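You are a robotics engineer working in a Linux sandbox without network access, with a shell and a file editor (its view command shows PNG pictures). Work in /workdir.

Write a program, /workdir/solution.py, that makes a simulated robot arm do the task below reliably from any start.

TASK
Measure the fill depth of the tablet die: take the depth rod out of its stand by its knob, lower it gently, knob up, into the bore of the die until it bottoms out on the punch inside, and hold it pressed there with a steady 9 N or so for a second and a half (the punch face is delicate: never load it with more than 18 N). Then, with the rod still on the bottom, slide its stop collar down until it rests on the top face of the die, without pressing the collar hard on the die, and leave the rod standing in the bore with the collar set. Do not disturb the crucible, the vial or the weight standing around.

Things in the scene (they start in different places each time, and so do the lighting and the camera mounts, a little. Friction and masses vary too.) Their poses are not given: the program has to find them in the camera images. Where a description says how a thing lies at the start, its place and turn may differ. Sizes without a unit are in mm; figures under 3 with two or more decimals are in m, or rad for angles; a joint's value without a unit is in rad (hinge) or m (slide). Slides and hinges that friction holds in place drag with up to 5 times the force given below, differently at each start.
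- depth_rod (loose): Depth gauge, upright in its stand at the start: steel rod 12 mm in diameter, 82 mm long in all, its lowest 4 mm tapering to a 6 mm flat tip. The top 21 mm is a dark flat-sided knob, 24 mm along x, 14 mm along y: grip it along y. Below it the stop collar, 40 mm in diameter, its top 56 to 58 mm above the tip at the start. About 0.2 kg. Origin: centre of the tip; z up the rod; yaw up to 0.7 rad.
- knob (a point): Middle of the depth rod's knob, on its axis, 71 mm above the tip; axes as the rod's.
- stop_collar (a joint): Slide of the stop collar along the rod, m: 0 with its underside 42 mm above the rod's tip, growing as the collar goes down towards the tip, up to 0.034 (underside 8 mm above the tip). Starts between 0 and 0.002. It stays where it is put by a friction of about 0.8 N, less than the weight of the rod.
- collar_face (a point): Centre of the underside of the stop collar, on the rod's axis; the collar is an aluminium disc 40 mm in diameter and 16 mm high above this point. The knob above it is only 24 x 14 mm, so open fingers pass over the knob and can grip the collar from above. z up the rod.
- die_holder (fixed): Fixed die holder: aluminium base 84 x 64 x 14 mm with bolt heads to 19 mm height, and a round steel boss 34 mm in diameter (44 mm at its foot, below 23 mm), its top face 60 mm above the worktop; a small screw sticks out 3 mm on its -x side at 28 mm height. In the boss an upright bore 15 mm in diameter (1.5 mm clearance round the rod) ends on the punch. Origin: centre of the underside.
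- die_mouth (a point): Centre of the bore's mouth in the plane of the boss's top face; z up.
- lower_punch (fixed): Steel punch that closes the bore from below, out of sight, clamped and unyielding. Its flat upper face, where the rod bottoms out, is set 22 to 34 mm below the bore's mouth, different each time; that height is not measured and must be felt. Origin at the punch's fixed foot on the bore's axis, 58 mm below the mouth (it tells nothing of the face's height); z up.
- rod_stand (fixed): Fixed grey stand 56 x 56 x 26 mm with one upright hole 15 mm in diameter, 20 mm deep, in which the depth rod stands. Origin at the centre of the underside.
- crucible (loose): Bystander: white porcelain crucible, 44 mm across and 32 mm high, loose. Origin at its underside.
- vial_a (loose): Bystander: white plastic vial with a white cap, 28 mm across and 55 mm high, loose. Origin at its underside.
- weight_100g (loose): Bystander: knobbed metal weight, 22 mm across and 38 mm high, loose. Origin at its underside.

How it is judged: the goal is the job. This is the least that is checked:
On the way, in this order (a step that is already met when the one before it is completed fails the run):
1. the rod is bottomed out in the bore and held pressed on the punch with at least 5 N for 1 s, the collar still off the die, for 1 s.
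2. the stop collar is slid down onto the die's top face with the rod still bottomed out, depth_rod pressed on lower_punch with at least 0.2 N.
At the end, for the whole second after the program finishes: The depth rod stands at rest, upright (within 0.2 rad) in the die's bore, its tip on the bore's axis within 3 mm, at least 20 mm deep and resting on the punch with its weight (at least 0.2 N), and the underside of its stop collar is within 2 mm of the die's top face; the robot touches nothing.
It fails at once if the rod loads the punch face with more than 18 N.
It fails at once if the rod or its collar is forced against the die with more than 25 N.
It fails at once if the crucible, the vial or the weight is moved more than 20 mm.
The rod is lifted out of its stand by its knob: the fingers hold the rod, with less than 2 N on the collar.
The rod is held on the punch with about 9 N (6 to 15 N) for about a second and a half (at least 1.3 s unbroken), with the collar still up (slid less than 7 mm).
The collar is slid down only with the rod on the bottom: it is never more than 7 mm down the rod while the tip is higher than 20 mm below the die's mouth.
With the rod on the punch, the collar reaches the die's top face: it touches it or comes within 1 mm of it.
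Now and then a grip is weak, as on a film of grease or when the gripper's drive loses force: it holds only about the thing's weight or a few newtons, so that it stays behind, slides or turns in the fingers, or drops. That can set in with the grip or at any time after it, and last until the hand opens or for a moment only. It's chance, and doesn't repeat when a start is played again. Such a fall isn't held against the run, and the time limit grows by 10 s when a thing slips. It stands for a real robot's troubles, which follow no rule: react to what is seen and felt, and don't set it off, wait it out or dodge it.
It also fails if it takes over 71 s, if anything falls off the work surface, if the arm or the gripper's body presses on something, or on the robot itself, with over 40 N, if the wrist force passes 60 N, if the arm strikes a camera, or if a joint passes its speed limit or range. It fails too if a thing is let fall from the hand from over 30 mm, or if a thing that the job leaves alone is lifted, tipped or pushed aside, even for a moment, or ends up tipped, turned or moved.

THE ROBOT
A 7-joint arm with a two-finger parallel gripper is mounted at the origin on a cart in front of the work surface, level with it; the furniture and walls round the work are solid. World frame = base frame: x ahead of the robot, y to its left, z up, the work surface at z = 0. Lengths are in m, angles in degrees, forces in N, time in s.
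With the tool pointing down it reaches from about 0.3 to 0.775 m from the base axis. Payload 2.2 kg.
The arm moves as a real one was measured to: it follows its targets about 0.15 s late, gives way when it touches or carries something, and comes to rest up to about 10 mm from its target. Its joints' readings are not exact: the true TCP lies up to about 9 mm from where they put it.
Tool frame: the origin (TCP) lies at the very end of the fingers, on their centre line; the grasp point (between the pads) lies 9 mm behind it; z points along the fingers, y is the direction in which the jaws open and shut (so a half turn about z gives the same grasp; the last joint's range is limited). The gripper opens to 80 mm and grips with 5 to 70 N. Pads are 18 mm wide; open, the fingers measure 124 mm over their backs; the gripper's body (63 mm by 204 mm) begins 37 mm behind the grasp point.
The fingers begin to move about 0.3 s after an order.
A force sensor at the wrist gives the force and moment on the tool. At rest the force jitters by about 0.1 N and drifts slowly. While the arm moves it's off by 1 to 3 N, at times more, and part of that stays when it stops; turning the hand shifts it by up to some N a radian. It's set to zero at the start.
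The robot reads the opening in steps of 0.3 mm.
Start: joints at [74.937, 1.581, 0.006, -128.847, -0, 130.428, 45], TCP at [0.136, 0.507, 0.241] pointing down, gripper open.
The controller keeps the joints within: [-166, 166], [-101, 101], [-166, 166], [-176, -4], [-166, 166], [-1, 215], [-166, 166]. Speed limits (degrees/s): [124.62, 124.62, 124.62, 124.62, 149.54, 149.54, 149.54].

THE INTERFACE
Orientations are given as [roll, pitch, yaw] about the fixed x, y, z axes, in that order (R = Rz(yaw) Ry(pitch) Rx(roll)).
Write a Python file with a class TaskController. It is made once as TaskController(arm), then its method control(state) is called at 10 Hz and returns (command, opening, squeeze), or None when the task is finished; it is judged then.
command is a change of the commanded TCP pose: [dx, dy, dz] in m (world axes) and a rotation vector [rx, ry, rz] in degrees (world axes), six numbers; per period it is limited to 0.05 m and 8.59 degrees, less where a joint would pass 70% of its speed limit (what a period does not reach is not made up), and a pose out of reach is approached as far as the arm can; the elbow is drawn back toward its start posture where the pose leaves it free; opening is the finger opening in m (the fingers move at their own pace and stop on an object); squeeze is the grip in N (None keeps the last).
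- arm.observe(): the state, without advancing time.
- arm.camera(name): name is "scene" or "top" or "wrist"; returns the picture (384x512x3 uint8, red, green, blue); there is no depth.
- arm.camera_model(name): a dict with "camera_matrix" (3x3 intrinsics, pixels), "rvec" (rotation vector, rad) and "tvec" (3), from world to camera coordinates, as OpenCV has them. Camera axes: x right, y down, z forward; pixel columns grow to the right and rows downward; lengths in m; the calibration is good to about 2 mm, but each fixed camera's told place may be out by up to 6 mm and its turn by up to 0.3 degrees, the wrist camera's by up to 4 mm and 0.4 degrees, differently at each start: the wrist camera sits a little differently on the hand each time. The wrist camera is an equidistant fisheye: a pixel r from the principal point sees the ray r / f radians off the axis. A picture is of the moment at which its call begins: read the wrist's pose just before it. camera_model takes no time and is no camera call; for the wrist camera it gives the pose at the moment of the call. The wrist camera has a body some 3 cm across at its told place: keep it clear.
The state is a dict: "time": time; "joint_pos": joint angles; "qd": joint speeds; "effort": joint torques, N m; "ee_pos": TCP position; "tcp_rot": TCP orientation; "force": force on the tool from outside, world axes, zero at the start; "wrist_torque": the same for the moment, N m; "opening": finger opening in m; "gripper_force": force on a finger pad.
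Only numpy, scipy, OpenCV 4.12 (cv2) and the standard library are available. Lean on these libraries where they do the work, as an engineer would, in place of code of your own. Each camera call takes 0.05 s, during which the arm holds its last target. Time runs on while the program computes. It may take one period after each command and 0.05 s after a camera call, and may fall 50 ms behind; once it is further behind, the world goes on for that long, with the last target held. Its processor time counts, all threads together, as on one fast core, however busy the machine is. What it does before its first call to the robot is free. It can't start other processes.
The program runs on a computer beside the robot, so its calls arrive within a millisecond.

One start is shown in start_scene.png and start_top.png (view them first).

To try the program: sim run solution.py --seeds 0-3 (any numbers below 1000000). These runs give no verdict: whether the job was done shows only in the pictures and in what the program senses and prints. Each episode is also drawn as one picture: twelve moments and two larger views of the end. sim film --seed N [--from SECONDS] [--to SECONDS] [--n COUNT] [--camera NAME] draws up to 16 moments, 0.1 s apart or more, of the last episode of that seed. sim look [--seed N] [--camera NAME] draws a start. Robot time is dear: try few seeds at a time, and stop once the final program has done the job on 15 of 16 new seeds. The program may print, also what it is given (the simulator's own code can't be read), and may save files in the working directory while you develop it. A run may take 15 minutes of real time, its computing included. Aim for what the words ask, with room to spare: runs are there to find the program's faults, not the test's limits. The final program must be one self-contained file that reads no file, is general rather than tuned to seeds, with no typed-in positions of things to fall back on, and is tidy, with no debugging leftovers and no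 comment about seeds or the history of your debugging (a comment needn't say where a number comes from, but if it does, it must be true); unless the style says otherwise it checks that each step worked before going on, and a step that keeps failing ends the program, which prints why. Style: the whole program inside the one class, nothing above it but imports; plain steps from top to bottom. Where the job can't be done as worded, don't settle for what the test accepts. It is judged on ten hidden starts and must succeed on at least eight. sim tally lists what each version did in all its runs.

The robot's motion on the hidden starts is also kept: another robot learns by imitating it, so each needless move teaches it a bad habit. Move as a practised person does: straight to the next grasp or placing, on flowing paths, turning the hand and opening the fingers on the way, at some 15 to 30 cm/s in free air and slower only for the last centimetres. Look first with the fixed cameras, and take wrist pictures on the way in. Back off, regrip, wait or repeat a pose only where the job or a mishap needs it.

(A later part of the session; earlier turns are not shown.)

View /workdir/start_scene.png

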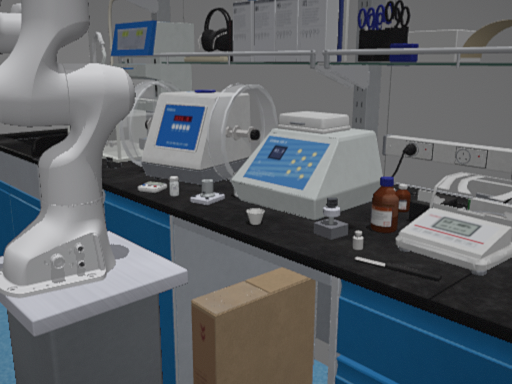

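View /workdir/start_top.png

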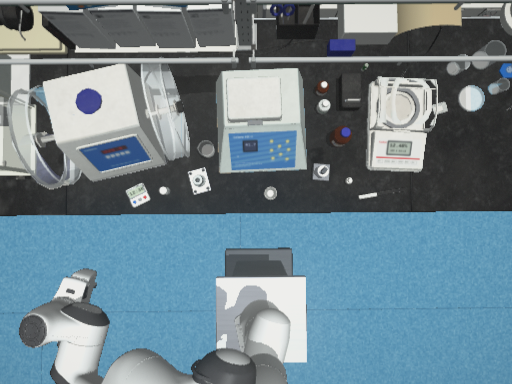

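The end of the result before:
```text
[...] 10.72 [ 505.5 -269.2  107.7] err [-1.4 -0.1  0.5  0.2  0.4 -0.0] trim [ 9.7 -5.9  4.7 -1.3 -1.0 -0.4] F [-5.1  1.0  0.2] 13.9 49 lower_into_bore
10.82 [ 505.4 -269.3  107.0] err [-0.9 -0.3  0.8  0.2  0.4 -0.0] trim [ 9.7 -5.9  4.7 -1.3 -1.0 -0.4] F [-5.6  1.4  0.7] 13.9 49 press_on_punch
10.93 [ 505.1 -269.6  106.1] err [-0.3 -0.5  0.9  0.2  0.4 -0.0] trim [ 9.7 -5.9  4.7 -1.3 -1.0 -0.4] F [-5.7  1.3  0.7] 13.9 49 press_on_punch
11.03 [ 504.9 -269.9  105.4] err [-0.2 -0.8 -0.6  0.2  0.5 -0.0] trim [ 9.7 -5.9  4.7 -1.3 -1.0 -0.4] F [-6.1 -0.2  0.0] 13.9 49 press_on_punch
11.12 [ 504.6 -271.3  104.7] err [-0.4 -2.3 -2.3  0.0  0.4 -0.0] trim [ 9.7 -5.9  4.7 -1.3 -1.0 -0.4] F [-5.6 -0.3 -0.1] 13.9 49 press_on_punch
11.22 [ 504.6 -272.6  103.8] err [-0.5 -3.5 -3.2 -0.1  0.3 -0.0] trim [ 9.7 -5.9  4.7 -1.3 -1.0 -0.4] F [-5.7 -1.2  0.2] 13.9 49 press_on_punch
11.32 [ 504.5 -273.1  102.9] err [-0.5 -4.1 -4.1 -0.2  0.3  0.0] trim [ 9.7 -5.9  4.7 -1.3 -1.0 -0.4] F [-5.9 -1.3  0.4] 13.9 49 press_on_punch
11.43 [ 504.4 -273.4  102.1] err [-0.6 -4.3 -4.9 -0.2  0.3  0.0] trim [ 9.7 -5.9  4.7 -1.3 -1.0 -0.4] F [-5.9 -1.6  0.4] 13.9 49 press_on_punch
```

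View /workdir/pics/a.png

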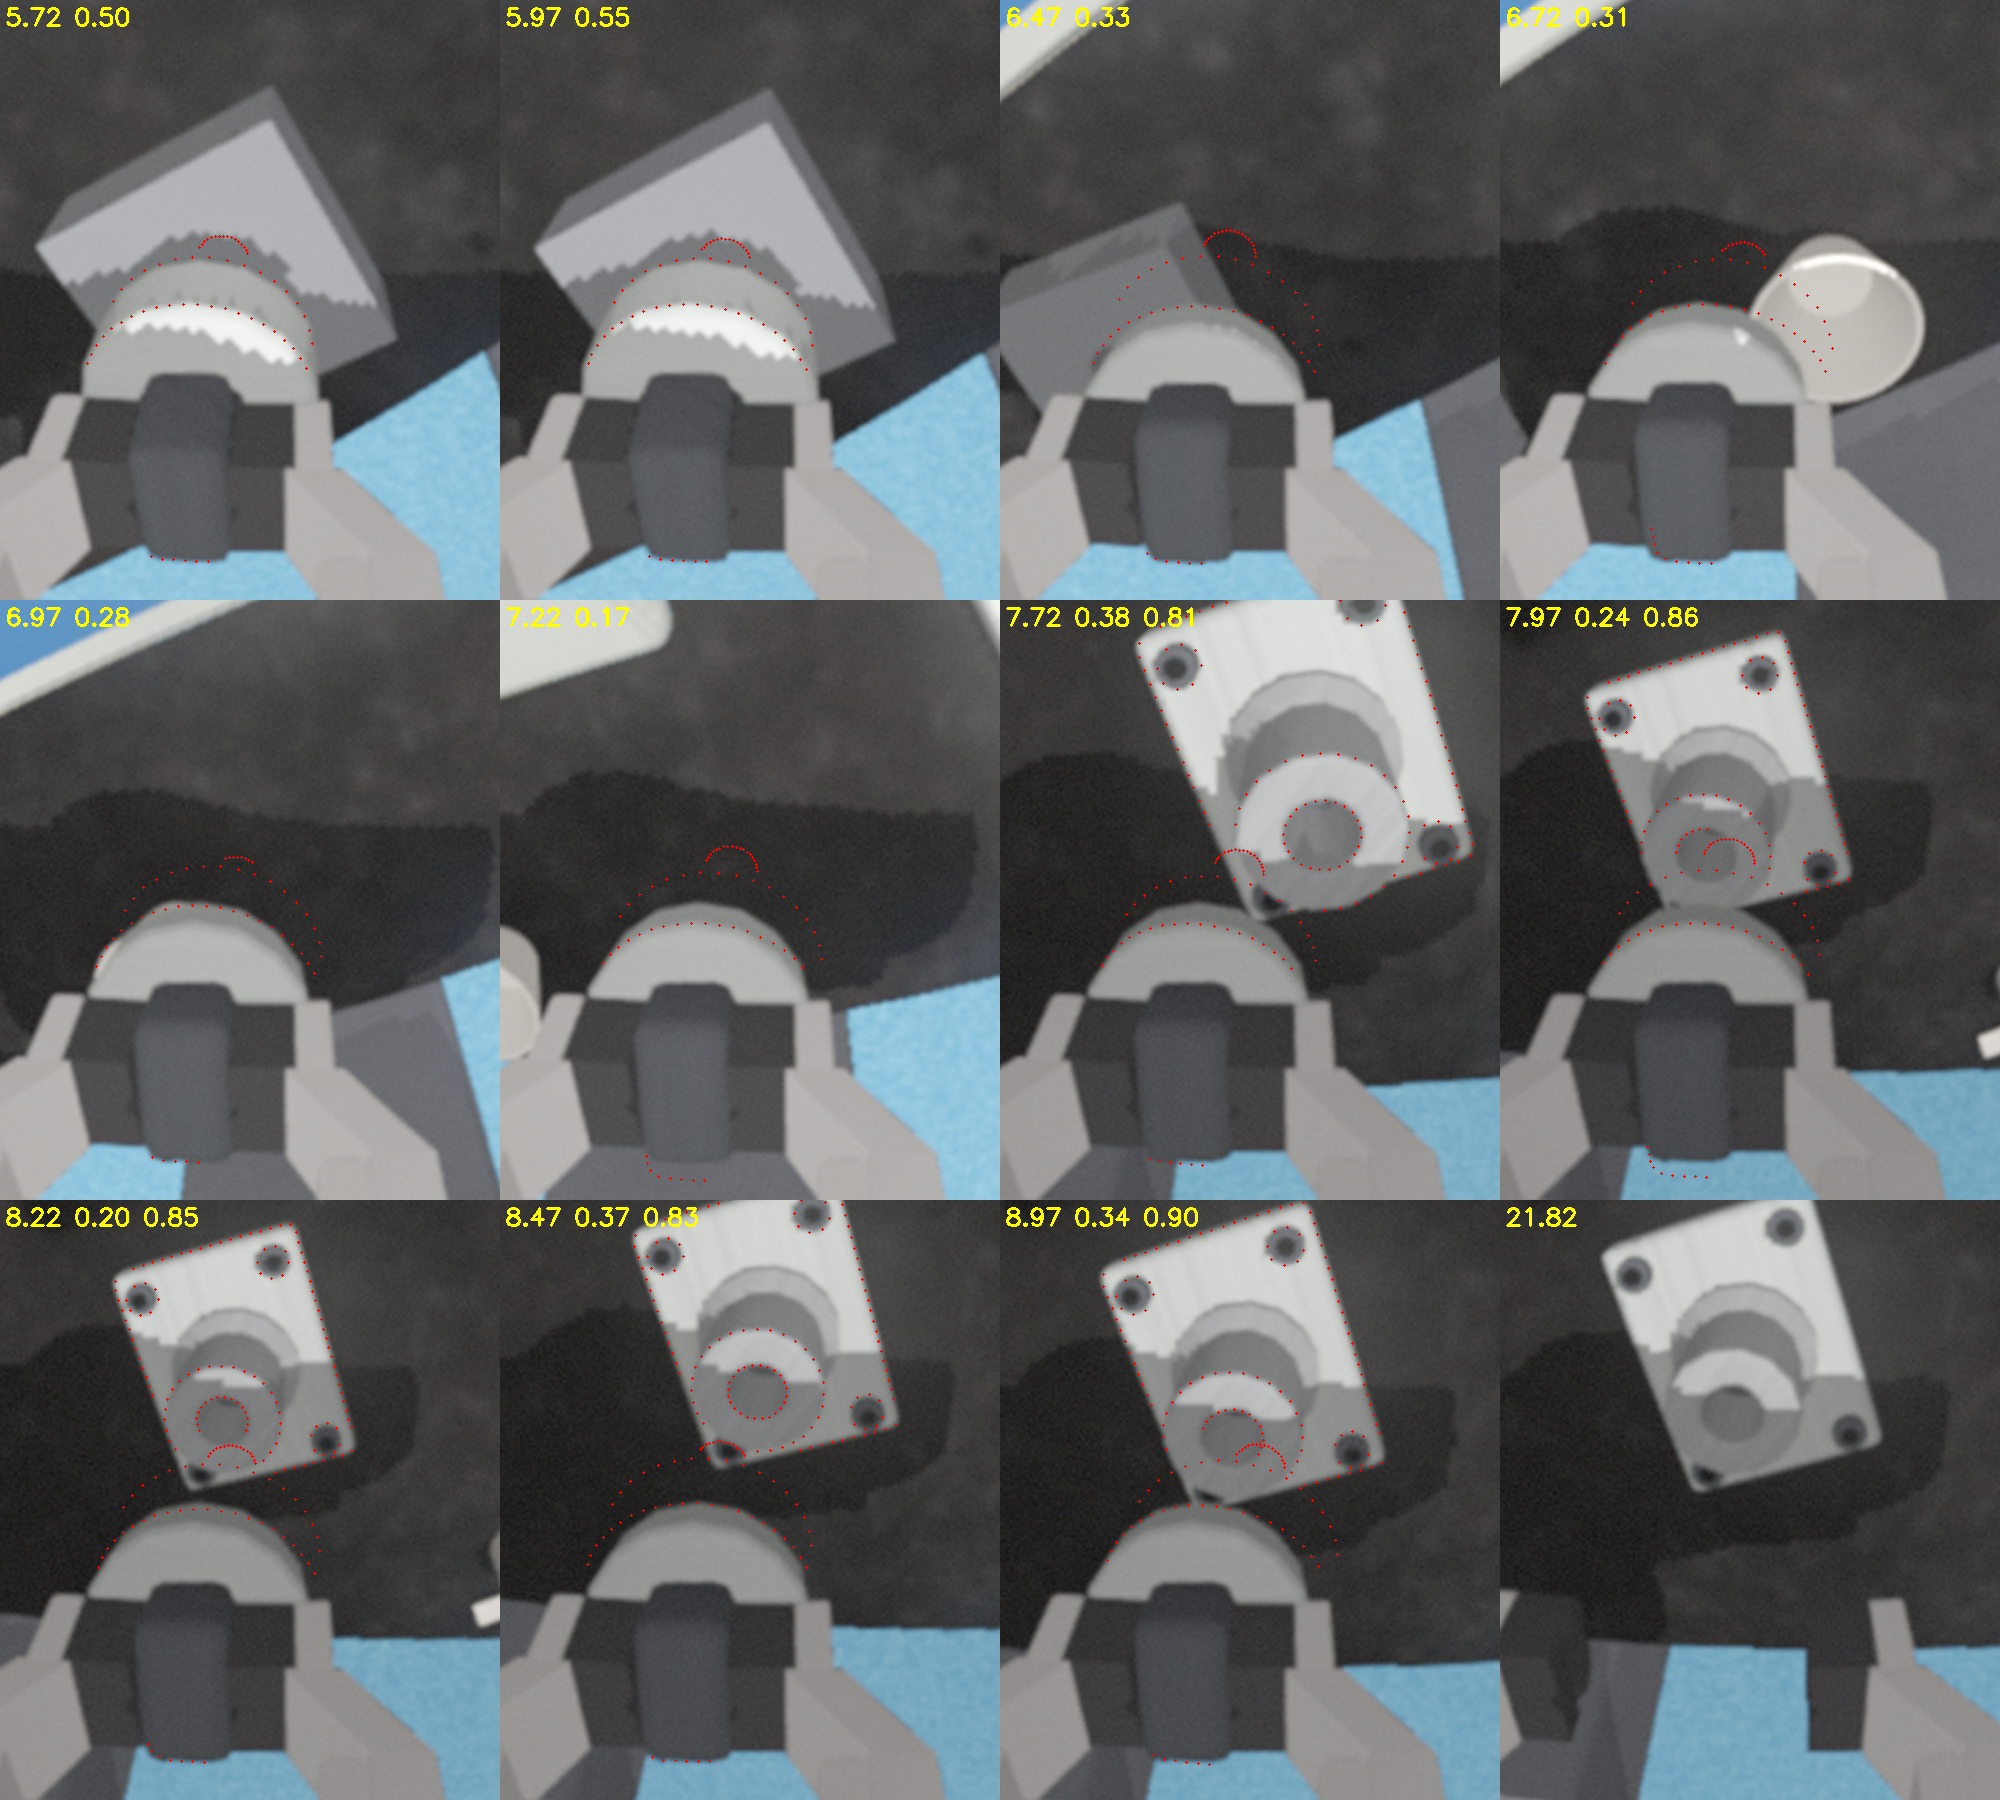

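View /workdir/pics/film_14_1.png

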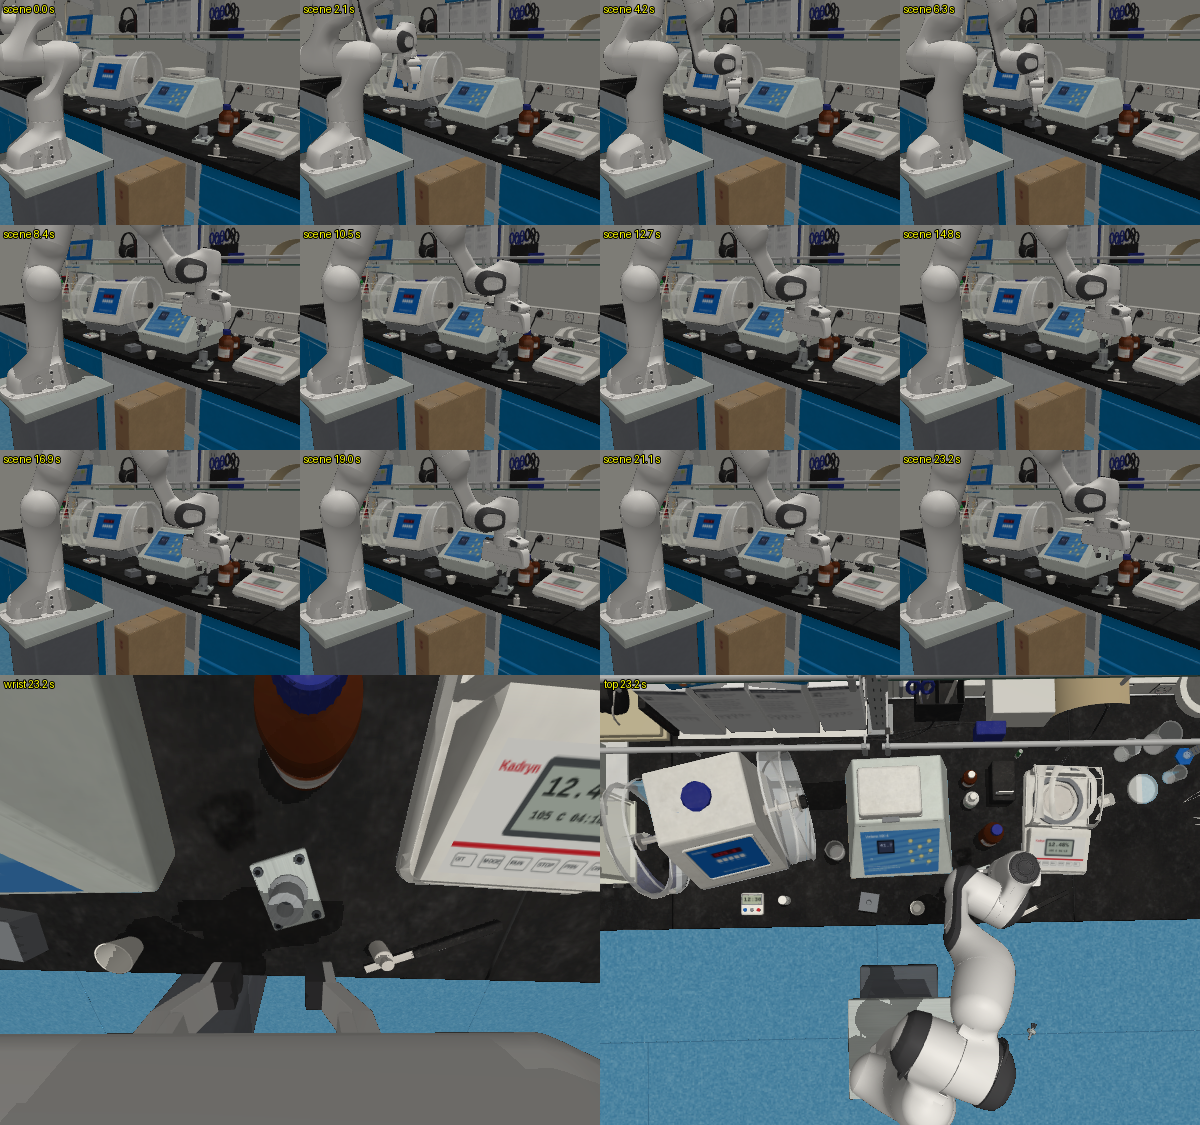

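```bash
cd /workdir; python3 - <<'E'
s=open('solution.py').read()
s=s.replace("""        self.see_held_rod(self.wrist_view(), 6)
        self.goal_at_hand()
""","""        self.lever = self.held[0] + [0, 0, self.COLLAR_TOP]
        self.goal_at_hand()
""")
s=s.replace("self.move(self.goal + [0, 0, 0.09, 0, 0, 0], 1.5)","self.move(self.goal + [0, 0, 0.082, 0, 0, 0], 1.3)")
s=s.replace("< self.rod[0][2] - self.COLLAR_TOP + 0.025","< self.rod[0][2] - self.COLLAR_TOP + 0.015")
s=s.replace("self.over_bore(0.035)","self.over_bore(0.028)")
s=s.replace("yield from self.settle(0.001, 1.0)","yield from self.settle([0.0015, 0.0015, 0.0025], 0.6)")
s=s.replace("np.abs(self.state[\"ee_pos\"] - self.goal[:3]).max() > tolerance * np.array(1)","np.any(np.abs(self.state[\"ee_pos\"] - self.goal[:3]) > tolerance)")
s=s.replace("LAG = 0.245             #","LAG = np.array([0.25, 0.24, 0.28, 0.25, 0.25, 0.25])  #")
s=s.replace("due = np.array([np.interp(self.now() - self.LAG, sent[:, 0], column) for column in sent.T[1:]])","due = np.array([np.interp(self.now() - lag, sent[:, 0], column) for lag, column in zip(self.LAG, sent.T[1:])])")
s=s.replace("            if depth > 0.042:","            if np.hypot(*force[:2]) > 4: raise RuntimeError('side')\n            if depth > 0.042:")
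open('solution.py','w').write(s)
E
./run.sh 1;python3 show.py log 1 2.5 9.5; python3 show.py im 1 4.5 30
```

View /workdir/pics/a.png

```text
seed 1: ran (19.2 s)
  peaks (forces smoothed over 0.04 s; joint_speed as a share of its limit): {'wrist_N': 8.05, 'joint_speed': 0.47}
  printed:
    pads [-0.0016 -0.0033 -0.0016] 1.0
    rod 2.20 [0.4501 0.088  0.0633] [  0.1731  -0.6312 -38.8542] 0.9166666666666666
    rod 2.45 [0.4503 0.0882 0.0653] [  1.0308   0.674  -39.3906] 0.8589743589743589
    rod 2.70 [0.4502 0.0884 0.0648] [  1.3067   1.8639 -38.5187] 0.9393939393939394
    rod 2.95 [0.4501 0.0884 0.065 ] [  1.3133   1.9296 -37.832 ] 0.9538461538461539
    rod 3.20 [0.45   0.0887 0.0647] [  1.2391   2.0359 -37.7513] 0.8787878787878788
    grip {'time': 4.65, 'joint_pos': array([  21.1035,   13.8181,   -8.9371, -144.8079,    7.2254,  158.4488,   88.3788]), 'qd': array([-3.3235, -0.018 ,  2.8511,  0.2703, -0.031 ,  0.1666,  0.0381]), 'effort': array([ -0.8419, -29.6997,   0.2346,  15.8425,  -0.1391,   3.4469,  -0.0871]), 'ee_pos': array([0.4517, 0.0895, 0.0746]), 'tcp_rot': array([-179.5582,    0.3106,  -37.6758]), 'force': array([-1.2609, -0.1192,  1.3282]), 'wrist_torque': array([-0.0768,  0.1123, -0.0203]), 'gripper_force': 49.73150968551636, 'opening': 0.013635}
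    held 4.75 [-1.9168 -0.0297 10.8488] [ 0.0047  0.7526 -0.0347] [-1.168  -0.0349 67.8439] 0.5
    held 4.90 [-1.8952  0.0292 10.95  ] [ 0.0176  1.3764 -0.0354] [-0.526   0.0109 67.9335] 0.5079365079365079
    held 5.05 [-1.8414  0.0819 10.8903] [-0.0027  1.4374 -0.0592] [-0.4116  0.0831 67.8723] 0.515625
    held 5.20 [-1.5021 -0.0617 10.7786] [ 0.3639  2.9453 -0.035 ] [ 1.4263 -0.4255 67.7022] 0.546875
    held 5.35 [-2.2399 -0.0045 11.1638] [-0.6498  0.5206 -0.1827] [-1.72    0.6403 68.1578] 0.6774193548387096
    held 5.50 [-2.137  -0.0151 11.0689] [-0.5507  0.6473 -0.3032] [-1.4902  0.5293 68.0627] 0.6774193548387096
    held 5.75 [-2.1533  0.0047 11.0069] [-0.6702  0.5347 -0.4225] [-1.6166  0.6675 68.0006] 0.7096774193548387
    held 6.00 [-2.2298 -0.1026 11.0785] [-0.5278  0.366  -0.5558] [-1.8606  0.4189 68.075 ] 0.7419354838709677
    held 6.25 [-2.0027 -0.0268 10.976 ] [-0.645   0.8152 -0.606 ] [-1.1851  0.6062 67.9666] 0.8125
    held 6.50 [-1.998  -0.0219 10.9185] [-0.5827  0.8116 -0.6461] [-1.1842  0.5486 67.9099] 0.7301587301587301
    held 6.75 [-1.5411 -0.0999 10.3294] [-0.6222  0.7658 -0.3501] [-0.7755  0.5144 67.321 ] 0.6774193548387096
    held 7.00 [-1.7359 -0.0527 10.4236] [-0.6703  0.7506 -0.4384] [-0.9842  0.6083 67.4148] 0.746031746031746
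    held 7.25 [-1.7519 -0.0929 10.4449] [-0.6902  0.7746 -0.4543] [-0.9759  0.5876 67.4355] 0.71875
    die 7.25 [ 0.5075 -0.2696  0.062 ] [-0.5256 -0.3019 17.5288] 0.8909090909090909 [-0.0189  0.0604  0.0294]
    held 7.50 [-2.1356 -0.1511 10.974 ] [-0.6194  0.9224 -0.5681] [-1.212   0.456  67.9633] 0.734375
    die 7.50 [ 0.5071 -0.2696  0.0617] [-0.8444 -0.319  17.5498] 0.8848484848484849 [-0.0115  0.0218  0.0278]
    held 7.75 [-2.4468 -0.0913 11.294 ] [-0.3254  0.8398 -0.551 ] [-1.6083  0.2243 68.287 ] 0.7377049180327869
    die 7.75 [ 0.5069 -0.2692  0.0618] [-1.3737  0.0216 17.6393] 0.8686131386861314 [-0.0034 -0.0008  0.0266]
    held 8.00 [-2.3273 -0.2051 11.0275] [-0.7077  0.0334 -0.6616] [-2.286   0.4985 68.0231] 0.6129032258064516
    die 8.00 [ 0.5067 -0.2692  0.061 ] [-1.191   0.2859 17.7216] 0.8512396694214877 [ 0.0037 -0.0037  0.0249]
    held 8.25 [-2.2594 -0.1875 10.8939] [-0.0684 -0.4226 -0.7263] [-2.679  -0.1141 67.8924] 0.5737704918032787
    die 8.25 [ 0.5068 -0.2693  0.0614] [-1.1429  0.3641 17.8367] 0.8333333333333334 [0.0039 0.0003 0.0208]
    held 8.50 [-2.2084 -0.172  10.7956] [ 0.0465 -0.454  -0.6971] [-2.6606 -0.2128 67.7938] 0.5166666666666667
    die 8.50 [ 0.5067 -0.2693  0.0611] [-1.0749  0.1785 17.8469] 0.9083333333333333 [0.0006 0.0017 0.0109]
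    in 8.50 [ 0.5538  1.7174 10.9245] [0. 0. 0.] [0.6029 0.4598 1.203 ]
    in 8.65 [1.0555 1.1719 7.4847] [-0.1271  0.0322  0.0461] [0.468  0.1471 0.6857]
    in 8.75 [1.6355 0.7285 6.2975] [ 0.1549 -0.0202  0.1646] [ 0.389  -0.0679  0.3478]
    in 8.85 [1.7672 0.5179 4.6862] [ 0.0219 -0.1188  0.1814] [ 0.3542 -0.2268  0.0278]
    in 8.95 [1.3197 0.5758 2.4042] [-0.1365  0.0495 -0.1543] [ 0.3707 -0.292  -0.2273]
    in 9.05 [ 0.5991  0.8958 -0.2642] [ 0.3248  0.0157 -0.2002] [ 0.4255 -0.2906 -0.3844]
    in 9.15 [ 0.2181  1.2409 -2.583 ] [ 0.0663 -0.0788  0.2721] [ 0.4859 -0.2902 -0.4562]
    in 9.25 [ 0.2246  1.4679 -4.3732] [0.2533 0.167  0.1697] [ 0.5369 -0.3159 -0.4866]
    in 9.35 [ 0.184   1.414  -6.0173] [-0.1019  0.005   0.124 ] [ 0.5387 -0.3105 -0.4609]
    in 9.45 [-0.0567  0.9673 -7.7778] [-0.0107  0.0951 -0.018 ] [ 0.4334 -0.2417 -0.3711]
    in 9.55 [-0.3793  0.4272 -9.6538] [0.2364 0.3192 0.1416] [ 0.2906 -0.1447 -0.2625]
    in 9.65 [ -0.5988   0.0793 -11.5773] [ 0.1934 -0.1361  0.1944] [ 0.1649 -0.0603 -0.1638]
    in 9.75 [ -0.6553  -0.0593 -13.4477] [0.018  0.1384 0.4372] [ 0.0755 -0.0078 -0.0855]
    in 9.85 [ -0.6063  -0.0309 -15.2647] [-0.1149 -0.0609  0.2154] [ 0.0216  0.0173 -0.0296]
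    in 9.95 [ -0.5214   0.0367 -17.0506] [-0.1269 -0.0211 -0.2297] [-0.0064  0.0243  0.0011]
    in 10.05 [ -0.4613   0.0373 -18.5824] [0.334  0.1238 0.2095] [-0.0221  0.0207  0.0131]
    in 10.15 [ -0.3639   0.0289 -19.637 ] [ 0.2227 -0.0744  0.2678] [-0.0295  0.0046  0.0179]
    in 10.25 [ -0.2689   0.0136 -20.406 ] [ 0.2317 -0.0929  0.1308] [-0.0298 -0.0153  0.0141]
    in 10.35 [ -0.2293   0.0478 -21.2047] [ 0.168 -0.183  0.244] [-0.0235 -0.0242  0.0102]
    in 10.45 [ -0.2163   0.0851 -22.1055] [0.1986 0.0902 0.4223] [-0.0178 -0.0269  0.0048]
    in 10.55 [ -0.2241   0.1169 -23.0983] [0.194  0.0083 0.0239] [-0.0153 -0.0246  0.0012]
    in 10.65 [ -0.2278   0.1344 -24.1025] [ 0.2045  0.071  -0.0145] [-0.0164 -0.0238 -0.0011]
    in 10.75 [ -0.2281   0.1199 -25.069 ] [ 0.2697  0.0458 -0.1201] [-0.0194 -0.0261 -0.0032]
    in 10.85 [ -0.2271   0.1143 -26.0051] [0.1079 0.2717 0.2104] [-0.0217 -0.0288 -0.0052]
    in 10.95 [ -0.2345   0.1135 -26.9321] [0.3103 0.2075 0.171 ] [-0.0235 -0.0312 -0.0044]
    in 11.05 [ -0.2308   0.1214 -27.8552] [0.1261 0.1581 0.1282] [-0.0252 -0.0341 -0.003 ]
    in 11.15 [ -0.2197   0.1268 -28.777 ] [ 0.2785  0.0233 -0.2421] [-0.0274 -0.0382 -0.0016]
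    in 11.25 [  0.0804  -0.0285 -29.0504] [-0.1443  0.0823  1.7837] [-0.0585 -0.0997 -0.002 ]
    in 11.35 [  0.1113  -0.0393 -29.088 ] [-0.1714  0.0892  2.2907] [-0.0547 -0.1088 -0.0018]
    in 11.45 [  0.1274  -0.0442 -29.1181] [-0.3112  0.0954  3.3249] [-0.048  -0.1141 -0.0026]
    press 11.55 [  0.1372  -0.0551 -29.1517] [-0.4723  0.2386  4.2903] [ 0.1054  0.1972 -0.0105]
    press 11.65 [  0.1666  -0.0641 -29.1729] [-0.6687  0.2897  4.9412] [ 0.1302  0.2358 -0.003 ]
    press 11.75 [  0.1757  -0.0732 -29.2028] [-0.8149  0.4378  5.7349] [ 0.1543  0.2761 -0.0019]
    press 11.85 [  0.1909  -0.0802 -29.2342] [-1.0043  0.3509  6.4402] [ 0.1811  0.3288 -0.0013]
    press 11.95 [  0.2117  -0.0812 -29.2553] [-1.1911  0.413   7.0306] [ 0.1949  0.3489 -0.0038]
    press 12.05 [  0.2368  -0.1053 -29.2713] [-1.2397  0.4489  7.4973] [ 0.2071  0.3779 -0.0069]
    press 12.15 [  0.2576  -0.1073 -29.2886] [-1.3836  0.567   7.9921] [0.2165 0.4303 0.0016]
    press 12.25 [  0.2712  -0.1209 -29.3021] [-1.3784  0.6556  8.553 ] [ 0.2536  0.4454 -0.0028]
    press 12.35 [  0.2763  -0.1268 -29.3282] [-1.4984  0.5857  9.0767] [ 0.2715  0.4818 -0.0015]
    press 12.45 [  0.287   -0.1242 -29.3435] [-1.6799  0.6845  9.6249] [0.2936 0.5156 0.0015]
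    press 12.55 [  0.3015  -0.1355 -29.3505] [-1.7877  0.7983  9.9555] [ 0.3096  0.5328 -0.0061]
    press 12.65 [  0.3267  -0.1449 -29.3466] [-1.8865  0.9111 10.0712] [ 0.323   0.5667 -0.0105]
    press 12.75 [  0.3342  -0.1642 -29.3484] [-2.0633  0.8764  9.9872] [0.3214 0.5724 0.006 ]
    press 12.85 [  0.358   -0.1674 -29.3428] [-1.9973  1.039  10.0518] [ 0.3467  0.602  -0.0015]
    press 12.95 [  0.3777  -0.1716 -29.3375] [-2.2106  1.0593 10.1672] [ 0.3478  0.6308 -0.0057]
    press 13.05 [  0.3891  -0.1873 -29.3409] [-2.2977  1.0203 10.0487] [0.3581 0.6599 0.0032]
    press 13.15 [  0.4065  -0.1931 -29.3329] [-2.3891  1.0469  9.984 ] [ 0.3694  0.6559 -0.0057]
    press 13.25 [  0.421   -0.1958 -29.3316] [-2.3676  1.1227  9.9951] [0.3743 0.6932 0.0121]
    press 13.35 [  0.4279  -0.1982 -29.3397] [-2.3703  1.203   9.9676] [0.3876 0.7119 0.0068]
    press 13.45 [  0.4492  -0.216  -29.3276] [-2.4726  1.0689  9.8955] [0.3914 0.7404 0.0066]
    press 13.55 [  0.4509  -0.2161 -29.3294] [-2.5187  1.2158  9.8898] [ 0.4107  0.742  -0.0048]
    collar 14.15 20.88489399936419 [0. 0. 0.] 0
    collar 14.25 20.873811068112342 [-0.0337  0.0367  0.1294] 0
    collar 14.35 20.86906928066924 [-0.017  -0.0467  0.1127] 0
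    collar 14.45 20.69528763348817 [-0.3204  0.1289  0.1132] 0
    collar 14.55 19.71974039761816 [-0.1356  0.1785  0.061 ] 0
    collar 14.65 18.062856764871544 [ 0.0181 -0.0739  0.1396] 0.06103481700143182
    collar 14.75 16.31173238247262 [ 0.158  -0.0959 -0.1625] 0.139580213177326
    collar 14.85 14.844439174358778 [-0.0685  0.173   0.2992] -0.1624604568309425
    collar 14.95 13.527958823616931 [-0.2873 -0.0357  0.0018] 0.2991565526390191
    collar 15.05 12.360277168963679 [-0.1317 -0.2103  0.9176] 0.0017863297827613624
    collar 15.15 11.50654813978423 [-0.2672 -0.6652  1.0644] 0.9176285347619932
    collar 15.25 10.388963138002527 [-0.1607 -0.2605  0.8007] 1.0644209112512495
    collar 15.35 8.934540086254882 [ 0.199  -0.5231  0.9704] 0.8007478927330417
    collar 15.45 7.295831941498035 [-0.0056 -0.4994  1.0629] 0.9703907417949436
    collar 15.55 5.648457707218641 [-0.1095 -0.3386  0.8824] 1.0629318083509975
    collar 15.65 4.0388856397263755 [-0.1185 -0.4645  0.6416] 0.8824406520293507
    collar 15.75 2.749328090201522 [-0.2062 -0.1225  0.6086] 0.6416356035807315
    collar 15.85 2.006007093194956 [-0.1624 -0.2966  0.8987] 0.6085598599185259
    collar 15.95 1.6185922124678092 [-0.1469 -0.481   1.0582] 0.8987162159315146
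    collar 16.05 1.4957371629715221 [-0.4301 -0.3613  1.8876] 1.0582405556558603
    collar 16.15 1.466239289489496 [-0.4537 -0.3109  2.54  ] 1.0582405556558603
    collar 16.25 1.4408240028934982 [-0.6184 -0.3683  3.0515] 1.0582405556558603
    collar 16.35 1.4085798378534604 [-0.7788 -0.2962  3.806 ] 1.0582405556558603
seed 1 drawn, picture: /workdir/pics/film_15_1.png
1 run
2.60 [435.5  96.7 145.6] err [-6.4 -0.2  5.5  0.3 -0.4  0.1] trim [ 1.5 -1.8 -1.4  0.1 -0.1 -1.6] F [-0.5  0.1  0.2] 36.1 0 grip_knob
2.70 [442.0  89.1 140.8] err [-4.8 -2.3  5.0  0.1 -0.3 -0.6] trim [ 2.7 -0.9 -2.2  0.1 -0.0 -1.4] F [-0.4 -0.4  0.6] 36.1 0 grip_knob
2.85 [448.3  84.0 132.4] err [-1.3 -4.6  3.0 -0.2 -0.1 -1.8] trim [ 2.7  0.9 -2.4  0.2  0.0 -0.6] F [-0.2 -0.2  0.0] 36.1 0 grip_knob
2.95 [450.3  84.7 127.0] err [ 0.1 -3.4  2.5 -0.4  0.0 -1.9] trim [ 2.6  1.7 -2.5  0.3  0.0 -0.0] F [-1.0  0.0  0.4] 36.1 0 grip_knob
3.10 [449.9  88.5 117.0] err [-0.3  0.2  0.9 -0.4  0.2 -1.3] trim [ 2.8  1.3 -2.0  0.4 -0.1  0.3] F [-0.9  0.5 -0.4] 36.1 0 grip_knob
3.20 [449.4  89.9 110.9] err [-0.8  1.6  0.9 -0.3  0.3 -1.0] trim [ 3.1  0.7 -1.8  0.6 -0.2  0.6] F [-0.2  0.6 -0.3] 36.1 0 grip_knob
3.35 [449.3  89.6 101.3] err [-0.9  1.2  0.5 -0.2  0.3 -0.5] trim [ 3.4  0.4 -1.3  0.6 -0.3  0.7] F [-1.2  0.1 -0.4] 36.1 0 grip_knob
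3.45 [449.6  88.6  95.9] err [-0.6  0.2  1.0 -0.1  0.2 -0.2] trim [ 3.6  0.4 -1.1  0.7 -0.4  0.8] F [-0.7  0.5  0.4] 36.1 0 grip_knob/wait
3.55 [450.1  88.2  90.8] err [-0.0 -0.3  1.2 -0.0  0.1  0.0] trim [ 3.5  0.6 -1.0  0.6 -0.3  0.7] F [-0.6  0.7 -0.3] 36.1 0 grip_knob/wait
3.65 [450.7  88.2  85.6] err [ 0.6 -0.3  0.8  0.0 -0.1  0.2] trim [ 3.2  0.7 -0.8  0.6 -0.3  0.6] F [-0.7  0.3 -0.6] 36.1 0 grip_knob/wait
3.75 [451.2  88.6  81.1] err [ 1.2 -0.1  0.4  0.0 -0.1  0.3] trim [ 2.8  0.6 -0.6  0.6 -0.3  0.5] F [-0.0  0.6 -0.3] 36.1 0 grip_knob/wait
3.85 [451.4  88.9  77.7] err [ 1.4  0.2  0.2  0.0 -0.1  0.3] trim [ 2.3  0.5 -0.4  0.6 -0.2  0.5] F [-0.5  0.7 -0.5] 36.1 0 grip_knob/wait
3.95 [451.4  89.0  75.7] err [ 1.4  0.3  0.1  0.0 -0.1  0.3] trim [ 2.3  0.5 -0.4  0.6 -0.2  0.5] F [-0.8  0.4 -0.4] 36.1 0 grip_knob
4.05 [451.4  89.0  74.9] err [ 1.4  0.3  0.1  0.1 -0.1  0.3] trim [ 2.3  0.5 -0.4  0.6 -0.2  0.5] F [-0.8  0.6 -0.1] 36.1 0 grip_knob
4.15 [451.5  89.0  74.9] err [ 1.5  0.3  0.2  0.2 -0.1  0.2] trim [ 2.3  0.5 -0.4  0.6 -0.2  0.5] F [-0.6  0.4 -0.0] 36.1 0 grip_knob
4.25 [451.6  89.1  74.9] err [ 1.6  0.4  0.2  0.2 -0.1  0.2] trim [ 2.3  0.5 -0.4  0.6 -0.2  0.5] F [-0.7  0.3 -0.1] 36.1 0 grip_knob
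4.35 [451.6  89.3  74.8] err [ 1.6  0.6  0.1  0.3 -0.0  0.2] trim [ 2.3  0.5 -0.4  0.6 -0.2  0.5] F [-0.9  0.6  0.1] 29.7 0 grip_knob
4.45 [451.6  89.5  74.7] err [ 1.6  0.7 -0.0  0.4 -0.0  0.2] trim [ 2.3  0.5 -0.4  0.6 -0.2  0.5] F [-0.9  0.4 -0.1] 20.3 0 grip_knob
4.55 [451.7  89.6  74.7] err [ 1.7  0.8 -0.0  0.5 -0.0  0.1] trim [ 2.3  0.5 -0.4  0.6 -0.2  0.5] F [-0.7  0.3 -0.3] 13.6 50 grip_knob
4.65 [451.7  89.5  74.6] err [ 1.8  0.8 -0.1  0.5 -0.0  0.1] trim [ 0.6 -0.2 -0.3  0.1 -0.2  0.4] F [-1.3 -0.1  1.3] 13.6 50 carry_to_die
4.75 [451.8  89.5  74.6] err [ 1.8  0.7 -0.1  0.6 -0.0  0.0] trim [ 0.5 -0.2 -0.3  0.0 -0.2  0.4] F [-1.5  0.0  1.8] 13.6 50 carry_to_die
4.90 [451.9  90.0  74.7] err [ 0.2  0.5 -1.5  0.1  0.0 -0.0] trim [ 0.5 -0.6  0.1 -0.0 -0.2  0.4] F [-1.0 -0.6  0.2] 13.6 50 carry_to_die
5.05 [452.0  90.0  74.8] err [ 0.2  0.5 -8.6  0.0 -0.0  0.4] trim [ 0.4 -0.8  2.3  0.0 -0.2  0.2] F [-1.0  0.1 -1.7] 13.6 50 carry_to_die
5.20 [451.3  90.5  77.8] err [ -0.4   1.0 -16.1  -0.2   0.2   0.7] trim [ 0.7 -1.1  5.4  0.1 -0.3 -0.1] F [-1.0 -0.2 -3.0] 13.6 50 carry_to_die
5.35 [452.1  90.4  89.7] err [  0.4   0.9 -17.1  -0.1   0.3   0.7] trim [ 0.6 -1.4  8.0  0.1 -0.4 -0.3] F [-1.2 -1.5 -2.9] 13.6 50 carry_to_die
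5.50 [453.7  91.3 108.7] err [  2.0   1.8 -12.1   0.1   0.1   0.5] trim [-0.3 -2.3  9.6  0.0 -0.4 -0.5] F [-0.7  0.0 -2.1] 13.6 50 carry_to_die
5.65 [453.9  91.7 127.7] err [ 2.0  3.0 -6.5  0.3  0.0  0.2] trim [-1.0 -3.7 10.2 -0.1 -0.4 -0.5] F [-0.2  0.8 -2.5] 13.6 50 carry_to_die
5.75 [453.4  90.0 138.1] err [ 1.3  3.2 -4.2  0.3  0.1 -0.0] trim [-1.1 -4.4 10.3 -0.1 -0.5 -0.5] F [-0.7  2.2 -2.6] 13.6 50 carry_to_die
5.90 [454.2  77.7 152.9] err [ 0.3  2.4  1.3  0.0  0.1 -1.1] trim [-1.2 -5.1  9.4 -0.1 -0.5 -0.2] F [-1.1  1.0 -1.8] 13.6 50 carry_to_die
6.00 [454.9  66.3 158.5] err [-0.8  3.3  3.2 -0.1  0.1 -1.8] trim [-1.1 -5.5  9.0 -0.1 -0.5 -0.1] F [-1.6  0.9 -1.3] 13.6 50 carry_to_die
6.15 [457.4  38.5 160.1] err [-2.0 -0.3  3.6 -0.2  0.1 -2.2] trim [-0.8 -5.5  8.5 -0.1 -0.5  0.2] F [-0.4 -0.2 -2.3] 13.6 50 carry_to_die
6.25 [458.5  21.1 160.1] err [-3.8  1.5  3.6 -0.2  0.1 -2.6] trim [-0.6 -5.7  8.3 -0.1 -0.5  0.4] F [-0.6  2.1 -1.9] 13.6 50 carry_to_die
6.40 [459.7 -13.3 159.9] err [-7.5 -0.5  3.5 -0.2  0.1 -2.5] trim [ 0.3 -5.8  8.0 -0.1 -0.5  0.6] F [-0.7  0.2 -2.0] 13.6 50 carry_to_die
6.50 [461.5 -34.2 160.0] err [-9.3  2.1  3.5 -0.3 -0.0 -2.8] trim [ 0.7 -5.9  7.8 -0.0 -0.5  0.7] F [-0.9  0.8 -2.9] 13.6 50 carry_to_die
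6.65 [467.8 -73.8 160.8] err [-8.5 -1.0  4.5 -0.6 -0.3 -2.6] trim [ 1.5 -5.9  7.3  0.0 -0.5  1.0] F [-0.5 -1.9 -2.1] 13.6 50 carry_to_die
6.75 [471.0 -96.5 160.5] err [-9.0  1.0  4.1 -0.7 -0.3 -2.9] trim [ 1.9 -6.0  7.1  0.1 -0.5  1.1] F [-0.5  0.8 -2.1] 13.6 50 carry_to_die
6.90 [ 477.3 -134.9  160.5] err [-8.2 -1.0  4.3 -0.7 -0.4 -2.4] trim [ 2.8 -5.9  6.7  0.1 -0.4  1.4] F [-0.3 -1.4 -2.6] 13.6 50 carry_to_die
7.00 [ 480.5 -156.0  159.8] err [-8.5  1.0  3.6 -0.7 -0.3 -2.4] trim [ 3.3 -6.0  6.5  0.2 -0.4  1.5] F [-1.1  0.4 -2.6] 13.6 50 carry_to_die
7.15 [ 486.7 -189.9  159.7] err [-7.2 -0.8  3.6 -0.7 -0.3 -1.7] trim [ 4.3 -5.9  5.9  0.3 -0.4  1.8] F [-0.6  0.3 -2.0] 13.6 50 carry_to_die
7.25 [ 489.4 -208.0  158.8] err [-7.4 -0.2  2.7 -0.7 -0.2 -1.6] trim [ 5.0 -5.9  5.7  0.4 -0.4  1.9] F [-0.8  0.1 -2.8] 13.6 50 carry_to_die
7.40 [ 494.2 -234.4  158.4] err [-6.1 -3.1  2.2 -0.7 -0.1 -0.8] trim [ 6.3 -5.2  5.2  0.5 -0.3  2.1] F [-0.6 -1.6 -2.1] 13.6 50 carry_to_die
7.50 [ 496.8 -246.7  157.5] err [-5.7 -2.3  1.2 -0.6  0.1 -0.5] trim [ 7.1 -4.8  5.1  0.6 -0.4  2.1] F [-0.8 -0.3 -1.8] 13.6 50 carry_to_die
7.65 [ 502.5 -262.8  157.4] err [-3.5 -2.4  0.6 -0.5  0.1  0.4] trim [ 8.2 -3.9  4.9  0.8 -0.4  1.9] F [-0.5 -1.4 -1.9] 13.6 50 carry_to_die
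7.75 [ 505.3 -269.4  156.6] err [-2.2 -3.3  0.0 -0.3  0.2  0.8] trim [ 8.9 -2.6  5.0  0.8 -0.5  1.6] F [-0.7 -1.1 -1.6] 13.6 50 carry_to_die
7.90 [ 509.9 -272.6  154.6] err [ 1.5 -3.5 -0.2 -0.2  0.1  1.2] trim [ 7.8 -1.3  5.3  0.9 -0.5  1.2] F [-0.5 -0.3 -2.4] 13.6 50 carry_to_die
8.00 [ 512.6 -272.3  154.0] err [ 4.3 -3.2  1.2 -0.1 -0.0  1.3] trim [ 6.2 -0.2  4.9  0.9 -0.5  0.8] F [-0.3  0.0 -1.9] 13.6 50 carry_to_die
8.15 [ 514.0 -270.2  152.3] err [ 5.6 -1.1  3.1  0.2 -0.1  1.4] trim [ 4.2 -0.2  4.0  0.8 -0.4  0.3] F [-0.1  0.1 -1.9] 13.6 50 carry_to_die
8.25 [ 513.5 -269.5  150.0] err [ 5.0 -0.5  3.6  0.4  0.1  1.4] trim [ 2.8 -0.2  3.3  0.7 -0.5 -0.2] F [-0.7  0.3 -2.0] 13.6 50 carry_to_die
8.40 [ 511.3 -268.6  143.6] err [2.6 0.2 1.4 0.6 0.5 1.4] trim [ 2.5 -0.6  3.5  0.4 -0.7 -0.6] F [-0.4  0.2 -2.3] 13.6 50 carry_to_die
8.50 [ 510.5 -268.5  139.8] err [1.5 0.4 0.3 0.6 0.5 1.2] trim [ 2.1 -0.9  3.8  0.2 -0.8 -1.0] F [-0.5  0.1 -2.5] 13.6 50 lower_into_bore
8.65 [ 510.6 -268.9  136.4] err [ 1.3  0.2 -0.2  0.5  0.1  0.7] trim [ 1.7 -1.2  4.1  0.1 -0.8 -1.2] F [-0.7  0.2 -2.4] 13.6 50 lower_into_bore
8.75 [ 510.9 -269.3  135.2] err [ 1.5  0.0  1.5  0.4 -0.1  0.3] trim [ 1.1 -1.3  3.7 -0.0 -0.8 -1.3] F [-0.3  0.1 -2.2] 13.6 50 lower_into_bore
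8.85 [ 510.9 -269.5  133.6] err [ 1.4 -0.0  1.4  0.4 -0.2  0.0] trim [ 0.6 -1.4  3.4 -0.1 -0.7 -1.2] F [-0.4 -0.1 -2.0] 13.6 50 lower_into_bore
8.95 [ 510.3 -269.4  131.3] err [ 0.9  0.1  0.9  0.4 -0.3 -0.2] trim [ 0.4 -1.6  3.6 -0.2 -0.6 -1.1] F [-0.7  0.1 -2.4] 13.6 50 lower_into_bore
9.05 [ 509.6 -269.2  128.6] err [ 0.2  0.4  0.1  0.4 -0.3 -0.4] trim [ 0.3 -1.9  3.6 -0.4 -0.5 -1.0] F [-0.2  0.1 -2.5] 13.6 50 lower_into_bore
9.15 [ 509.2 -268.9  126.3] err [-0.1  0.6 -0.4  0.5 -0.3 -0.5] trim [ 0.3 -2.3  3.6 -0.5 -0.5 -0.8] F [-0.5  0.0 -2.0] 13.6 50 lower_into_bore
9.25 [ 509.2 -268.8  124.5] err [-0.2  0.8 -0.4  0.5 -0.3 -0.5] trim [ 0.2 -2.8  3.6 -0.7 -0.4 -0.7] F [-0.3  0.3 -2.1] 13.6 50 lower_into_bore
9.35 [ 509.2 -268.8  122.9] err [-0.2  0.8 -0.2  0.5 -0.3 -0.5] trim [ 0.2 -3.2  3.6 -0.8 -0.3 -0.6] F [-0.7  0.1 -2.2] 13.6 50 lower_into_bore
9.45 [ 509.0 -269.1  121.1] err [-0.3  0.4 -0.2  0.4 -0.2 -0.4] trim [ 0.2 -3.4  3.6 -0.9 -0.2 -0.5] F [-0.6  0.2 -2.3] 13.6 50 lower_into_bore
```

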